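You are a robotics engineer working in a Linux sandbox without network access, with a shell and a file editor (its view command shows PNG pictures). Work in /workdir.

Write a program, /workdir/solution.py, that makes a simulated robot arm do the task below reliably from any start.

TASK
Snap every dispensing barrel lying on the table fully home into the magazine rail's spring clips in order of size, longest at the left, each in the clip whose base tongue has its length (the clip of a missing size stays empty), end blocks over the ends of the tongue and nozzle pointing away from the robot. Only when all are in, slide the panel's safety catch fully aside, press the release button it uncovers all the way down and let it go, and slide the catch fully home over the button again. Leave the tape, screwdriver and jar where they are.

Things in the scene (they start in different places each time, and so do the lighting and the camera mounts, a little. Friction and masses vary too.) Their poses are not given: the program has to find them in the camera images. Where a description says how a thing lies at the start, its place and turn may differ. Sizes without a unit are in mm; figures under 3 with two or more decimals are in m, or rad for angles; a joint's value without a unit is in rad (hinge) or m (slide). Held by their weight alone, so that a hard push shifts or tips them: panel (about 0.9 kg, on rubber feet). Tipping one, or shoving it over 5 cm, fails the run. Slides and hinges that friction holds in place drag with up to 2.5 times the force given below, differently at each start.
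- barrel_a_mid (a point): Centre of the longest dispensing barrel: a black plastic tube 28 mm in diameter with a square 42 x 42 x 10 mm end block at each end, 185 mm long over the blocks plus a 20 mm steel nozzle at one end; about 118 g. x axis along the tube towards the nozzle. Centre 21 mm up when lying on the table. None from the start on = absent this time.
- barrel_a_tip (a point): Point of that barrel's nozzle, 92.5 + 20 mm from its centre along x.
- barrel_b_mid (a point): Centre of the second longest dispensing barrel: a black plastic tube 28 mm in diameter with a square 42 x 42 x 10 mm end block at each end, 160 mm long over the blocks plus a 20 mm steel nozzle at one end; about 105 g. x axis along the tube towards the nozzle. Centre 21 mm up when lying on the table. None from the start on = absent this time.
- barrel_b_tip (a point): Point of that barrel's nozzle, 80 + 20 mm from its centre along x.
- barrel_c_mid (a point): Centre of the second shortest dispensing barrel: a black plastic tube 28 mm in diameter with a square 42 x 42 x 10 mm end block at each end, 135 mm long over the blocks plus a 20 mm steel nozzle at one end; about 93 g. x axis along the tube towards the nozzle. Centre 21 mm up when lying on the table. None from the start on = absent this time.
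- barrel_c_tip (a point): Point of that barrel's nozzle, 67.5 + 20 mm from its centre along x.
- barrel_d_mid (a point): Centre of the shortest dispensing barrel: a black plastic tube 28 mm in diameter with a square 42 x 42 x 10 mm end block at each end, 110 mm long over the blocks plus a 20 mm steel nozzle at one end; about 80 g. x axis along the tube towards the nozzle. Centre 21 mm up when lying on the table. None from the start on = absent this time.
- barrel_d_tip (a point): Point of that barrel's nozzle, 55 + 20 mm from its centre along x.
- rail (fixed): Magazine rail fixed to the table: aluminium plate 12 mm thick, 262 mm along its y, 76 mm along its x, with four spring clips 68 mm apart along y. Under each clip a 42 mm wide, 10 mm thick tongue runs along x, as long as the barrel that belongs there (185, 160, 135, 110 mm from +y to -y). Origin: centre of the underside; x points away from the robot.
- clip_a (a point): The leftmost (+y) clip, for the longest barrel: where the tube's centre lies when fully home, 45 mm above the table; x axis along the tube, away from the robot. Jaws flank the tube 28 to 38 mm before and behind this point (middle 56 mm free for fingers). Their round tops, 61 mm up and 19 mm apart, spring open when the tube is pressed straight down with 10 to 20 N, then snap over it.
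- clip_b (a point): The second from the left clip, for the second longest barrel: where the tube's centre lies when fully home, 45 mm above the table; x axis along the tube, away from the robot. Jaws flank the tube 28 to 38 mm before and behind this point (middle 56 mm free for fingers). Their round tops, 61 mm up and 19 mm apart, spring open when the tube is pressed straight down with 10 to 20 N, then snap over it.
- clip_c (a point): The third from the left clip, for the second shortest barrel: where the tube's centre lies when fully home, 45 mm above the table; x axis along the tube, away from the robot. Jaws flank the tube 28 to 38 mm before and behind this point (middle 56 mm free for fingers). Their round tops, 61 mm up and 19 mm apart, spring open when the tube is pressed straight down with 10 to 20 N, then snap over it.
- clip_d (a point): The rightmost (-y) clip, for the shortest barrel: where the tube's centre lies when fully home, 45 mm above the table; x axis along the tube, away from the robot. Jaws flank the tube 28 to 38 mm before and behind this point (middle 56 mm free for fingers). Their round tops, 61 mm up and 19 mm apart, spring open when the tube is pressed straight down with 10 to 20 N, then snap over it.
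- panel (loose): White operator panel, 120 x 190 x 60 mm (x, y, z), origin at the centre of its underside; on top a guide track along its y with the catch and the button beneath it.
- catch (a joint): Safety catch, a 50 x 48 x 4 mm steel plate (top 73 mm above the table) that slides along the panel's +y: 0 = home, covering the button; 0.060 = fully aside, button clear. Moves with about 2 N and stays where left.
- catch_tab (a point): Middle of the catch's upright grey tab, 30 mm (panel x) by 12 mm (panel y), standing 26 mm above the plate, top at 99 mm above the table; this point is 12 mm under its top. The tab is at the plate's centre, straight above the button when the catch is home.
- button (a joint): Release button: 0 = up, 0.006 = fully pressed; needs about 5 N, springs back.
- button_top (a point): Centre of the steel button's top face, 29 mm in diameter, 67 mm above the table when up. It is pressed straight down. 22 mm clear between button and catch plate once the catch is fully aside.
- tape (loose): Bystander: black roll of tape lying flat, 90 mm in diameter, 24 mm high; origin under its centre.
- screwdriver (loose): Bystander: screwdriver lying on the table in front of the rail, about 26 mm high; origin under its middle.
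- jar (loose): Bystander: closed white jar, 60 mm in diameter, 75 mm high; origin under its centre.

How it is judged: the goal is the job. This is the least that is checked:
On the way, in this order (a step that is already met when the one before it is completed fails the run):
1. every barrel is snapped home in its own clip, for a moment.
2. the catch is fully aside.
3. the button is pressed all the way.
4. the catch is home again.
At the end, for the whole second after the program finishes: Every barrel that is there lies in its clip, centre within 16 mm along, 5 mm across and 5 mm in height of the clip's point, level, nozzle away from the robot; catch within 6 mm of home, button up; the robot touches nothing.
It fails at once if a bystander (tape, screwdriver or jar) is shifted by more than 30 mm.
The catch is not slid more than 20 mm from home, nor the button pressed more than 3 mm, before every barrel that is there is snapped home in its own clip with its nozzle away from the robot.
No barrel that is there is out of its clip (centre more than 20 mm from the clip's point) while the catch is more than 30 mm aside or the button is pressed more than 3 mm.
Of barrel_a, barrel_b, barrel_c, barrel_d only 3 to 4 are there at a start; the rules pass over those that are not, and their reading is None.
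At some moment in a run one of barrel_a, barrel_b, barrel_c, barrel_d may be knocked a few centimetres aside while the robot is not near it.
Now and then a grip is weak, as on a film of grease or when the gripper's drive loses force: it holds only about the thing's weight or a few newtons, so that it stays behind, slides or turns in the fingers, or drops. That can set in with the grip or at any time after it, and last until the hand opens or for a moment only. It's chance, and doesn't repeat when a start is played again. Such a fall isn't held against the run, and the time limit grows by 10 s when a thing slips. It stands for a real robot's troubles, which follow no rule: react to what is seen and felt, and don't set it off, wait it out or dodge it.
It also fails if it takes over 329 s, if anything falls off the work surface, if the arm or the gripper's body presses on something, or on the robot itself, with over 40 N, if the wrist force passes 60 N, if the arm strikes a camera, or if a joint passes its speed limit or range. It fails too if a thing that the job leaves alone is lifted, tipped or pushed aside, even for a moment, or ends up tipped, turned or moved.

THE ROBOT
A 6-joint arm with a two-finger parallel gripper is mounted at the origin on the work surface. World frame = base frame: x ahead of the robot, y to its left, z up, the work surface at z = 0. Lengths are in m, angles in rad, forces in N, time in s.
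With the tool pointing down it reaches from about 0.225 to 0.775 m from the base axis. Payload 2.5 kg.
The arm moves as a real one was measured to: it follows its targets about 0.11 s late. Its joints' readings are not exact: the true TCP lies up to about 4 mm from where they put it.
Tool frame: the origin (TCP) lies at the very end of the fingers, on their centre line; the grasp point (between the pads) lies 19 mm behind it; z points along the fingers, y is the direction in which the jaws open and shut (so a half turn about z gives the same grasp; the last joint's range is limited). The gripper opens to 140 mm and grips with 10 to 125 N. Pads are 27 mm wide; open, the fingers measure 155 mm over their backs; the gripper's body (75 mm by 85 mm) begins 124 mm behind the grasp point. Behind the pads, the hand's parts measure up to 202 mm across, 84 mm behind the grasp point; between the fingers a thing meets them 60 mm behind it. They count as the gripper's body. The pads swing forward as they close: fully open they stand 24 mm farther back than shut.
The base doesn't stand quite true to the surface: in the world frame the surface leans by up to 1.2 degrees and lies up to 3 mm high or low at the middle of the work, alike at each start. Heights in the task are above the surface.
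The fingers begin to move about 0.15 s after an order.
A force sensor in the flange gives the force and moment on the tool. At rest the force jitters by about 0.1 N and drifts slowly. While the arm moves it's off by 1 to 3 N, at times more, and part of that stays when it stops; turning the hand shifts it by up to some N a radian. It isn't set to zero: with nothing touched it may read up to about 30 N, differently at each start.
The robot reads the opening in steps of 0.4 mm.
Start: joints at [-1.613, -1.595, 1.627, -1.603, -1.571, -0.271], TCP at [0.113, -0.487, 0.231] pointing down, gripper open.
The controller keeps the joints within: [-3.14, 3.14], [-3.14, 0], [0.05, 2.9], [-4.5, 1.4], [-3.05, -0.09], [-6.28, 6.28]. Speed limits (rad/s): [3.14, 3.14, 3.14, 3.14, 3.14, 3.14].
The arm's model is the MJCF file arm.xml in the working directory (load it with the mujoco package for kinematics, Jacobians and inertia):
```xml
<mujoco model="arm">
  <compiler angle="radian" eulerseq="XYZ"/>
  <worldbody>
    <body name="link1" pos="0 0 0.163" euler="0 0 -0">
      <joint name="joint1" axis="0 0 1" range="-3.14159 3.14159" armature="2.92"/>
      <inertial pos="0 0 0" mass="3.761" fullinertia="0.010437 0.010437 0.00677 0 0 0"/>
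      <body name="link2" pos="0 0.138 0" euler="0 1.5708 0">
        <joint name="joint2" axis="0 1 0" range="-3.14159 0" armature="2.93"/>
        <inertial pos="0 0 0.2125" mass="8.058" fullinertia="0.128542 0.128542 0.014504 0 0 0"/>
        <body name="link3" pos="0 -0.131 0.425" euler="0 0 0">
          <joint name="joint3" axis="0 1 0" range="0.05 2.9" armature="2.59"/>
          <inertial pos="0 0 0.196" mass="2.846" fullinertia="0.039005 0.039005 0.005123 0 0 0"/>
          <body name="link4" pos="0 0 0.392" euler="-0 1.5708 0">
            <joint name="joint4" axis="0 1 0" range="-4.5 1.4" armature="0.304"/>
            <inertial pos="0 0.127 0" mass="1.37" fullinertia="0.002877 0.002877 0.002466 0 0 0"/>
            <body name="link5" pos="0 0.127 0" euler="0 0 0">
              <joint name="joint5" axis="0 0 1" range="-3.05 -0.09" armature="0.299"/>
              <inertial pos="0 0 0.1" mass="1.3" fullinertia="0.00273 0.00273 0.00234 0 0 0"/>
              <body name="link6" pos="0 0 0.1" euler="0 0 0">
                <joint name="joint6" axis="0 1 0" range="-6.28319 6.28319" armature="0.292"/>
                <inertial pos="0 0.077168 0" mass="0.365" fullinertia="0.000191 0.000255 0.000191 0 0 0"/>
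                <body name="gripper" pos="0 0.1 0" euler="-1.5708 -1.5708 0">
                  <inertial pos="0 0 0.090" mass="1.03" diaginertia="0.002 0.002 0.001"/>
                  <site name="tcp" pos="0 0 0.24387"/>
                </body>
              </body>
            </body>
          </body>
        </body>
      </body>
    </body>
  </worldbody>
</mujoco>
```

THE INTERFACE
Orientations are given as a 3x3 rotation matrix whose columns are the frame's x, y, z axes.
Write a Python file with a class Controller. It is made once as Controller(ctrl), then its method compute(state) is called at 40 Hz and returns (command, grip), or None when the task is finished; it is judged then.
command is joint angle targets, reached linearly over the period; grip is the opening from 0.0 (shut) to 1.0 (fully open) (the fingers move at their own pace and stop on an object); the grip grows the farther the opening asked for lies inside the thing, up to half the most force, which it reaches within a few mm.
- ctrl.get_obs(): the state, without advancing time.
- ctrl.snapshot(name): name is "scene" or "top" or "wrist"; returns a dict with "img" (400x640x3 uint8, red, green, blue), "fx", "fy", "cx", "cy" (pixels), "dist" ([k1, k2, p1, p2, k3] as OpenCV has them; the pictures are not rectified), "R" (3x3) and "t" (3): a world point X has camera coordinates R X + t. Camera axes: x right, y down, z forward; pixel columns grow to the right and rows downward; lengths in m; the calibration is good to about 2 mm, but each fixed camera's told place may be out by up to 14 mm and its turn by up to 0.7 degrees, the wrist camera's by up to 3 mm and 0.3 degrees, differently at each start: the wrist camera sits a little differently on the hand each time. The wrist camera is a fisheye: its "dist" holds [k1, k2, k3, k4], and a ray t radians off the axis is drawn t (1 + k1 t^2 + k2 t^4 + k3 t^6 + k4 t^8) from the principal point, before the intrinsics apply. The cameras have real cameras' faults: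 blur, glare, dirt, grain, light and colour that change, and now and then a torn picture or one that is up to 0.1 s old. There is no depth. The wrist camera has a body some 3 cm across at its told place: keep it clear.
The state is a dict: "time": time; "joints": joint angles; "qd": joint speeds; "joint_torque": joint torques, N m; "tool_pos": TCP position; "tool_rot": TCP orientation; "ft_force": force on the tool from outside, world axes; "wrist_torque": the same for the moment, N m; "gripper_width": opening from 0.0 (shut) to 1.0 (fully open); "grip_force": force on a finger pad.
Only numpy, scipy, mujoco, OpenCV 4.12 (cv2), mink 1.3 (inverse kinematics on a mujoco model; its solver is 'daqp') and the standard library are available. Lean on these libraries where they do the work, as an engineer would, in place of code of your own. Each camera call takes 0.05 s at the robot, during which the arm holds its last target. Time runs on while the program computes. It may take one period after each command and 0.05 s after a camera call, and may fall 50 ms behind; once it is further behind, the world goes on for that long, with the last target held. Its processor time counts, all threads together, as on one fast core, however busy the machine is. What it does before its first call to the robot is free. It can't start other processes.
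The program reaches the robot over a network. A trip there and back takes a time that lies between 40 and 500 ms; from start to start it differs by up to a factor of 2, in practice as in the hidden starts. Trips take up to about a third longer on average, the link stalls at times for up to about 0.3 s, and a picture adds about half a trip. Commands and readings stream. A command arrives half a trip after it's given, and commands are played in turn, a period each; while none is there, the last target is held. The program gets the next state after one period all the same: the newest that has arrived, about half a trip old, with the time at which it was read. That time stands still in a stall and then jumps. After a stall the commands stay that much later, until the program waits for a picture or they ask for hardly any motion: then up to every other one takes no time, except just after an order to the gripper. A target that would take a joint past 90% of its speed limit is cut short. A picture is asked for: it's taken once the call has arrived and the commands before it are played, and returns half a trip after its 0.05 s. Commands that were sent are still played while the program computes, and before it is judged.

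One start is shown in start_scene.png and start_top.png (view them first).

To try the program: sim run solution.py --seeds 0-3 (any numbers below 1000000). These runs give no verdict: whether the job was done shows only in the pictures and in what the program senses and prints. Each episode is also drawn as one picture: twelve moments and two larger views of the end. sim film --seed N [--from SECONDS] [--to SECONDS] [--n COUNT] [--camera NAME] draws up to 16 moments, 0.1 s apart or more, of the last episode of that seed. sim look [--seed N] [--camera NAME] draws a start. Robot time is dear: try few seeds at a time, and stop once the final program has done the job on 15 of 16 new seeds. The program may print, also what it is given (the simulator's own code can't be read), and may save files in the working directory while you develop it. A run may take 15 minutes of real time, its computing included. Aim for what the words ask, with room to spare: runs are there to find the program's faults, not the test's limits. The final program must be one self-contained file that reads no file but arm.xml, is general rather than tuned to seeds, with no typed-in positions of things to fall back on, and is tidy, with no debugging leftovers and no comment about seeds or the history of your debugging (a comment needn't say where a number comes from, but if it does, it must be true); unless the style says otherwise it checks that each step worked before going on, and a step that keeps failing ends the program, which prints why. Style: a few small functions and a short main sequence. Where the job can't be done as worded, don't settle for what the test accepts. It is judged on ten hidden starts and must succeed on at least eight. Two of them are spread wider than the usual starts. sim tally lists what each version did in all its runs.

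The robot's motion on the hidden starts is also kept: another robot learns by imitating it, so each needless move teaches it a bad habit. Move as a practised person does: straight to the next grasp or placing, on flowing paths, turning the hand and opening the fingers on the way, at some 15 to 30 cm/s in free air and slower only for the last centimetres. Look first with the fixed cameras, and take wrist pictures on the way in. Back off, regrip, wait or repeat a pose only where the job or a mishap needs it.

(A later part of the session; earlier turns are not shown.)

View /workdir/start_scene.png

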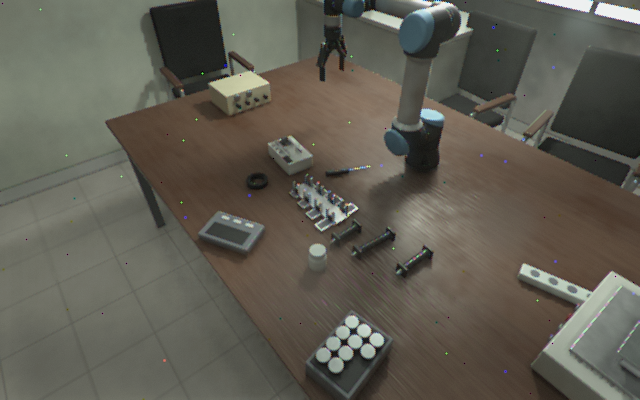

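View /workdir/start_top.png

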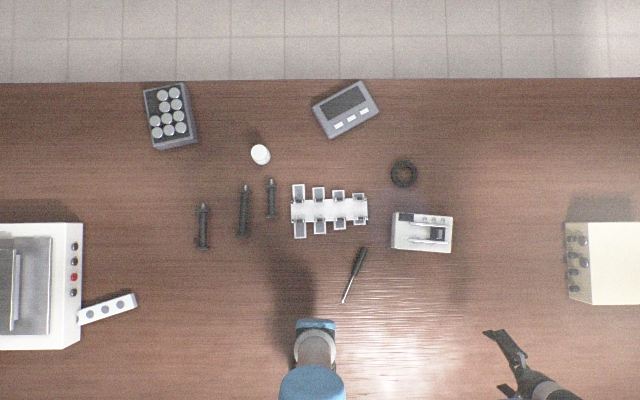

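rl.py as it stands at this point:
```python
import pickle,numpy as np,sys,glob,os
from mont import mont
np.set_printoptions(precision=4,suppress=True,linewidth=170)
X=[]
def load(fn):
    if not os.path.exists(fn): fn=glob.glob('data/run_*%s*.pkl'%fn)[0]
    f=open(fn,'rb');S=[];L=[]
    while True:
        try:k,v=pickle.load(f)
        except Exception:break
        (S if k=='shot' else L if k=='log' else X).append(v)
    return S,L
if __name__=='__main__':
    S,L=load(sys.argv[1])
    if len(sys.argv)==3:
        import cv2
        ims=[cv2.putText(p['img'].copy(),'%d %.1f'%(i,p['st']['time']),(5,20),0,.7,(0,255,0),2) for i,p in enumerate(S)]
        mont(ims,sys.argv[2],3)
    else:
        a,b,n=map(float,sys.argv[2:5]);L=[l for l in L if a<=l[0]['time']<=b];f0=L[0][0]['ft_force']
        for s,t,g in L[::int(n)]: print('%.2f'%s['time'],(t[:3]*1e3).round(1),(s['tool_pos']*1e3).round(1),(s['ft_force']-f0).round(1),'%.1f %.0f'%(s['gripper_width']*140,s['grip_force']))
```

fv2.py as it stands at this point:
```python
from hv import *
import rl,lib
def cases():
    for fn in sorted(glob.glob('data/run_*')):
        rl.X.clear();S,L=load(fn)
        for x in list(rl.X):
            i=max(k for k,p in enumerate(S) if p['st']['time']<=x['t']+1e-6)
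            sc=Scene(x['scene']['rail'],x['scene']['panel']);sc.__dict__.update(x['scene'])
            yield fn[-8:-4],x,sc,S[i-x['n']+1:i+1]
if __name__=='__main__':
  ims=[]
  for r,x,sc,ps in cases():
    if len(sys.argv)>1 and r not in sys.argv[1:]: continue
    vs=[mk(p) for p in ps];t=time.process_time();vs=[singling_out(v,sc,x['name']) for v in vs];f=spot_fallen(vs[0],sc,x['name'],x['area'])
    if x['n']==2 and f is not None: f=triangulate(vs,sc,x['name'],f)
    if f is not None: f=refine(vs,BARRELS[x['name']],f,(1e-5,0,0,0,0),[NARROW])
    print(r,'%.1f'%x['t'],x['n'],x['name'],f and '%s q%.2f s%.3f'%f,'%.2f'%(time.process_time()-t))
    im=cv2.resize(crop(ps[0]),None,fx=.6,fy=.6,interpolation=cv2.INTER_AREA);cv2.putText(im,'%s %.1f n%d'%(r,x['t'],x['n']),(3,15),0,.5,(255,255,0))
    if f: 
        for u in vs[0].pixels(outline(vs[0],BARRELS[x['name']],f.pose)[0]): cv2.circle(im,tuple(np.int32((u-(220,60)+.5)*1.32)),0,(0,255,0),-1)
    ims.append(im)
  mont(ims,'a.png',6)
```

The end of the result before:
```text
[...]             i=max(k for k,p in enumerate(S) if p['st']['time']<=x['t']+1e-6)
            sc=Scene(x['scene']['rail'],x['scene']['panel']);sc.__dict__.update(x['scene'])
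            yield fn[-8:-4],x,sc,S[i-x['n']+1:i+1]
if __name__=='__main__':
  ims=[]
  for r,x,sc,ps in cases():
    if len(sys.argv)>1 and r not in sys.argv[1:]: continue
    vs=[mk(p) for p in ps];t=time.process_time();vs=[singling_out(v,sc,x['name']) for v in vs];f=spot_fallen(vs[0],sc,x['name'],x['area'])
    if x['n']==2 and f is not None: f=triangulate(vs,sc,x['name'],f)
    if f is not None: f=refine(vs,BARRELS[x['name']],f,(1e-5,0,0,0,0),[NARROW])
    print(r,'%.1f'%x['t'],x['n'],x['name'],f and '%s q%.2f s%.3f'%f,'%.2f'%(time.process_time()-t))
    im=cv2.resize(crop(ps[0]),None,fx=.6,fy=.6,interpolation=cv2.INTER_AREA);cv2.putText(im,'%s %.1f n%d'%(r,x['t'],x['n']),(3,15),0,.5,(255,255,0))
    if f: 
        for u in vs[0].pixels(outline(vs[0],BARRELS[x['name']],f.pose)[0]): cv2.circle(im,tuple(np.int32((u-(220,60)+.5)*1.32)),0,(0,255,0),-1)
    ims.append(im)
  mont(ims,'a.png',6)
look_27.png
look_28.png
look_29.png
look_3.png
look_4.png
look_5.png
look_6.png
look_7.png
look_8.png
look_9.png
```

```bash
cd /workdir && python rl.py 6022 70 84 6; python fv2.py 6022
```

View /workdir/a.png

```text
70.01 [ 562.4 -134.4   81.4] [ 555.7 -142.7   94.7] [0. 0. 0.] 40.1 0
70.15 [ 562.4 -134.4   73.1] [ 561.7 -135.2   83.5] [-0.5 -1.7  0.1] 40.1 0
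70.31 [ 562.4 -134.4   72.4] [ 562.3 -134.4   74.1] [-0.7 -1.3 -0.9] 40.1 0
70.45 [ 562.4 -134.4   72.4] [ 562.4 -134.4   72.5] [-1.  -1.6 -1.1] 40.1 0
70.61 [ 562.4 -134.4   70.1] [ 562.4 -134.4   72.4] [-0.9 -1.6 -0.3] 40.1 0
70.75 [ 562.4 -134.4   68.4] [ 562.4 -134.4   70.6] [-1.6 -1.7 -1. ] 40.1 0
70.91 [ 562.4 -134.4   66.3] [ 562.4 -134.4   68.6] [-1.6 -1.5 -1. ] 40.1 0
71.06 [ 562.4 -134.4   64.4] [ 562.4 -134.4   66.6] [-1.5 -1.7 -0.6] 40.1 0
71.21 [ 562.4 -134.4   62.4] [ 562.4 -134.4   64.6] [-0.7 -1.  -0.8] 40.1 0
71.36 [ 562.4 -134.4   60.4] [ 562.4 -134.4   62.6] [-1.  -0.9 -0.5] 40.1 0
71.51 [ 562.4 -134.4   58.4] [ 562.4 -134.4   60.7] [-0.8 -1.1 -0.3] 40.1 0
71.66 [ 562.4 -134.4   56.4] [ 562.4 -134.4   58.7] [-0.6 -0.9 -0.4] 40.1 0
71.81 [ 562.4 -134.4   57. ] [ 562.5 -134.5   57. ] [-6.7  0.3 14.5] 40.1 8
71.95 [ 562.4 -134.4   57. ] [ 562.5 -134.6   57.2] [-4.5 -1.3  7.4] 40.1 4
72.11 [ 562.4 -134.4   57. ] [ 562.9 -132.    57.8] [-5.7 20.  19.6] 19.1 10
72.26 [ 562.4 -134.4   57. ] [ 563.  -132.    57.8] [-5.3 17.4 17.5] 18.4 9
72.41 [ 562.4 -134.4   57. ] [ 563.  -132.    57.8] [-5.3 17.2 17.5] 18.4 9
72.55 [ 562.4 -134.4   57. ] [ 563.  -132.    57.8] [-5.5 17.1 17.4] 18.4 9
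72.70 [ 562.4 -134.4   57. ] [ 563.  -132.    57.8] [-5.5 17.4 17.3] 18.4 9
72.85 [ 562.4 -134.4   57. ] [ 563.  -132.    57.8] [-5.4 17.2 17.5] 18.4 9
73.01 [ 562.4 -134.4   57. ] [ 563.  -132.    57.8] [-5.1 13.6 16.1] 19.1 9
73.16 [ 562.4 -134.4   57. ] [ 562.7 -134.6   57.4] [ 0.3 -2.2  2.3] 40.1 2
73.31 [ 562.4 -134.4   57. ] [ 562.7 -134.7   57.4] [-0.1 -2.1  2.6] 40.1 2
73.46 [ 562.4 -134.4   57. ] [ 562.7 -134.7   57.4] [ 0.  -2.2  2.5] 40.1 2
73.61 [ 562.4 -134.4   57. ] [ 562.7 -134.7   57.4] [-0.4  0.4  4.2] 39.0 2
73.76 [ 562.4 -134.4   57. ] [ 562.9 -131.5   57.8] [-6.8 22.1 20.2] 18.4 10
73.91 [ 562.4 -134.4   57. ] [ 562.9 -131.4   57.8] [-6.8 21.5 19.8] 18.4 10
74.06 [ 562.4 -134.4   57. ] [ 562.9 -131.4   57.8] [-6.8 21.4 19.6] 18.4 10
74.20 [ 562.4 -134.4   57. ] [ 562.9 -131.4   57.8] [-6.8 21.2 19.8] 18.4 10
74.36 [ 562.4 -134.4   57. ] [ 562.9 -131.4   57.8] [-7.  21.5 19.8] 18.4 10
74.50 [ 562.4 -134.4   57. ] [ 562.9 -131.4   57.8] [-7.  21.6 19.8] 18.4 10
74.66 [ 562.4 -134.4   57. ] [ 562.9 -133.2   57.9] [-1.1 -0.6  5. ] 30.3 3
74.81 [ 562.4 -134.4   57. ] [ 562.7 -134.6   57.4] [-0.5 -2.8  2.6] 40.1 2
74.96 [ 562.4 -134.4   57. ] [ 562.7 -134.6   57.4] [-0.2 -2.5  2.8] 40.1 2
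75.10 [ 562.4 -134.4   59.9] [ 562.7 -134.6   57.4] [-0.1 -2.5  2.8] 40.1 2
75.25 [ 558.7 -134.4   79.6] [ 562.2 -134.3   59.4] [-0.9 -1.6 -2.5] 49.8 0
75.40 [ 531.5 -134.7   97.7] [ 559.1 -134.5   75.8] [ 0.8 -1.7 -0.9] 54.1 0
75.56 [ 496.3 -135.   111.2] [ 534.6 -134.8   95.7] [-0.4 -2.2  0.3] 54.1 0
75.70 [ 482.3 -135.1  116.6] [ 502.5 -135.1  109.1] [-1.7 -1.3 -0.4] 54.1 0
75.86 [ 482.1 -135.1  116.7] [ 484.3 -135.2  116.3] [-1.6 -0.9 -0.6] 54.1 0
76.45 [ 482.1 -137.9  117.5] [ 482.1 -135.1  116.7] [-0.4 -0.9 -0.9] 54.1 0
76.60 [ 482.3 -158.5  123.2] [ 482.  -138.   117.5] [-0.6  0.1 -0.6] 54.1 0
76.74 [ 482.5 -186.3  131. ] [ 482.3 -154.7  122.2] [-1.3  0.1 -1.2] 54.1 0
76.90 [ 482.7 -203.7  135.9] [ 482.6 -182.9  130.1] [-0.7 -2.2 -1. ] 54.1 0
77.05 [ 482.7 -205.1  136.3] [ 482.7 -201.5  135.3] [-1.2 -2.7 -0.2] 54.1 0
77.38 [ 483.1 -204.7  136. ] [ 482.7 -205.1  136.3] [-0.9 -1.5 -0.8] 54.1 0
77.54 [ 493.2 -195.9  129.7] [ 483.3 -204.6  135.9] [-1.8 -1.9 -0.6] 53.1 0
77.68 [ 512.8 -178.5  117.4] [ 491.5 -197.7  130.9] [-1.1 -1.6 -0.1] 40.1 0
77.84 [ 532.9 -160.8  104.7] [ 510.7 -180.7  118.8] [ 0.  -0.2 -0. ] 40.1 0
77.99 [ 552.6 -143.5   92.1] [ 530.7 -163.   106.2] [-1.4 -2.7 -0.2] 40.1 0
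78.14 [ 562.6 -134.6   79.1] [ 550.2 -145.8   93.6] [-0.9 -1.3 -1.2] 40.1 0
78.28 [ 563.  -134.3   68.1] [ 561.  -136.    81.3] [-0.2 -0.9 -0.3] 40.1 0
78.44 [ 563.  -134.3   65.8] [ 562.8 -134.2   69.5] [-1.  -1.1 -1.4] 40.1 0
78.59 [ 563.  -134.3   65.8] [ 563.  -134.2   66. ] [-0.5 -0.9 -1. ] 40.1 0
78.74 [ 563.  -134.3   64.3] [ 563.  -134.3   65.8] [-0.5 -1.1 -0.8] 40.1 0
78.89 [ 563.  -134.3   62.4] [ 563.1 -134.3   64.6] [-0.9 -2.  -0.9] 40.1 0
79.04 [ 563.  -134.3   60.4] [ 563.1 -134.3   62.6] [-0.3 -1.2 -0.4] 40.1 0
79.19 [ 563.  -134.3   58.4] [ 563.  -134.3   60.6] [-1.2 -1.3 -0.7] 40.1 0
79.33 [ 563.  -134.3   56.5] [ 563.  -134.3   58.7] [-1.2 -1.4 -0.8] 40.1 0
79.49 [ 563.  -134.3   57.3] [ 563.2 -134.4   57.3] [-9.2  0.3 17.4] 40.1 10
79.63 [ 563.  -134.3   57.3] [ 563.2 -134.4   57.5] [-6.9  0.1  9.7] 40.1 5
79.79 [ 563.  -134.3   57.3] [ 563.7 -132.8   58.1] [-5.8 17.6 17.8] 19.1 10
79.94 [ 563.  -134.3   57.3] [ 563.7 -132.3   58.1] [-5.8 14.6 16.5] 18.4 9
80.09 [ 563.  -134.3   57.3] [ 563.7 -132.3   58.1] [-5.9 14.6 17. ] 18.4 9
80.23 [ 563.  -134.3   57.3] [ 563.7 -132.3   58.1] [-6.  14.5 16.9] 18.4 9
80.39 [ 563.  -134.3   57.3] [ 563.7 -132.3   58.1] [-5.9 14.6 16.5] 18.4 9
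80.54 [ 563.  -134.3   57.3] [ 563.7 -132.3   58.1] [-5.8 14.8 16.7] 18.4 9
80.69 [ 563.  -134.3   57.3] [ 563.7 -132.3   58.1] [-5.6 11.2 15.5] 19.1 8
80.84 [ 563.  -134.3   57.3] [ 563.4 -134.7   57.8] [-0.3 -3.7  2.6] 40.1 2
80.99 [ 563.  -134.3   57.3] [ 563.4 -134.7   57.8] [-0.2 -3.   2.8] 40.1 2
81.14 [ 563.  -134.3   57.3] [ 563.4 -134.7   57.8] [ 0.  -3.1  3.1] 40.1 2
81.29 [ 563.  -134.3   57.3] [ 563.4 -134.7   57.8] [-0.7 -1.7  4.2] 39.0 3
81.44 [ 563.  -134.3   57.3] [ 563.8 -132.3   58.1] [-4.6 15.5 16.8] 18.4 9
81.59 [ 563.  -134.3   57.3] [ 563.8 -132.3   58.1] [-4.4 14.9 16.3] 18.4 9
81.74 [ 563.  -134.3   57.3] [ 563.8 -132.3   58.1] [-4.7 14.9 16.3] 18.4 9
81.89 [ 563.  -134.3   57.3] [ 563.8 -132.3   58.1] [-4.5 14.5 16.4] 18.4 9
82.03 [ 563.  -134.3   57.3] [ 563.8 -132.3   58.1] [-4.4 14.9 16.2] 18.4 9
82.19 [ 563.  -134.3   57.3] [ 563.8 -132.3   58.1] [-4.6 15.  16.3] 18.4 9
82.34 [ 563.  -134.3   57.3] [ 563.7 -133.6   58.2] [-0.8 -0.4  6.1] 30.3 4
82.49 [ 563.  -134.3   57.3] [ 563.4 -134.7   57.8] [-0.5 -2.9  2.8] 40.1 2
82.63 [ 563.  -134.3   57.3] [ 563.4 -134.7   57.8] [-0.6 -2.9  3. ] 40.1 2
82.79 [ 563.  -134.3   60.1] [ 563.4 -134.7   57.8] [-0.5 -2.7  2.7] 40.1 2
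82.93 [ 559.3 -134.2   79.7] [ 562.7 -134.2   59.6] [-1.5 -0.9 -3.1] 49.8 0
83.09 [ 531.8 -133.9   97.7] [ 559.1 -134.3   77.1] [ 1.8 -0.8 -0.2] 54.1 0
83.24 [ 496.2 -133.5  111.2] [ 535.1 -134.1   95.7] [ 0.6 -1.6 -0.1] 54.1 0
83.39 [ 482.1 -133.3  116.6] [ 500.8 -133.7  109.7] [-1.2 -1.2 -0.2] 54.1 0
83.54 [ 481.8 -133.3  116.7] [ 484.  -133.5  116.3] [-1.4 -1.4 -0.8] 54.1 0
6022 9.4 1 a [0.5075 0.0929 0.0379 0.8893 0.2634] q0.69 s0.141 0.99
6022 11.1 1 a [0.5038 0.0956 0.0334 0.8185 0.2839] q0.74 s0.152 0.93
6022 12.5 2 a [0.503  0.0939 0.0266 0.8323 0.1498] q0.74 s0.286 1.25
6022 26.7 1 a [ 0.5991  0.0346  0.0443 -0.0319 -0.003 ] q0.75 s0.184 0.82
6022 38.3 1 c [ 0.5221 -0.0958  0.0357  0.3308  0.5582] q0.62 s0.079 0.73
6022 39.6 2 c [ 0.5161 -0.0916  0.0434  0.1277  0.3474] q0.47 s0.050 1.04
6022 47.7 1 c [ 0.5173 -0.0814  0.0398 -0.5057 -0.4225] q0.79 s0.144 0.72
6022 49.0 2 c [ 0.5167 -0.0808  0.0428 -0.5038 -0.4357] q0.74 s0.252 1.09
6022 67.7 1 d [ 0.5342 -0.1339  0.0288 -0.0041  0.2953] q0.75 s0.097 0.78
6022 69.0 2 d [ 0.5371 -0.1346  0.0357  0.0087 -0.0281] q0.62 s0.134 1.24
6022 76.0 1 d [ 0.5338 -0.1338  0.0266 -0.0221 -0.4534] q0.76 s0.099 0.99
6022 77.3 2 d [ 0.5339 -0.1335  0.0378 -0.0255 -0.5558] q0.68 s0.152 1.16
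6022 83.7 1 d [ 0.5354 -0.1341  0.0215 -0.031  -0.0123] q0.71 s0.092 0.81
6022 84.9 2 d [ 0.5366 -0.1339  0.0296 -0.0198 -0.0705] q0.66 s0.155 1.17
6022 91.5 1 d [ 0.5332 -0.1338  0.0212 -0.0308 -0.4331] q0.73 s0.094 0.81
6022 92.8 2 d [ 0.5356 -0.1341  0.0278 -0.019  -0.0621] q0.66 s0.153 1.17
6022 99.2 1 d [ 0.533  -0.1341  0.0294 -0.0292  0.2643] q0.73 s0.096 0.65
6022 100.5 2 d [ 0.5339 -0.133   0.0362 -0.0239 -0.5343] q0.68 s0.149 1.03
6022 108.5 1 d [ 0.535  -0.1334  0.0329 -0.0564  0.3011] q0.71 s0.091 0.59
6022 109.9 2 d [ 0.534  -0.1333  0.0349 -0.0119 -0.5255] q0.70 s0.163 0.93
```

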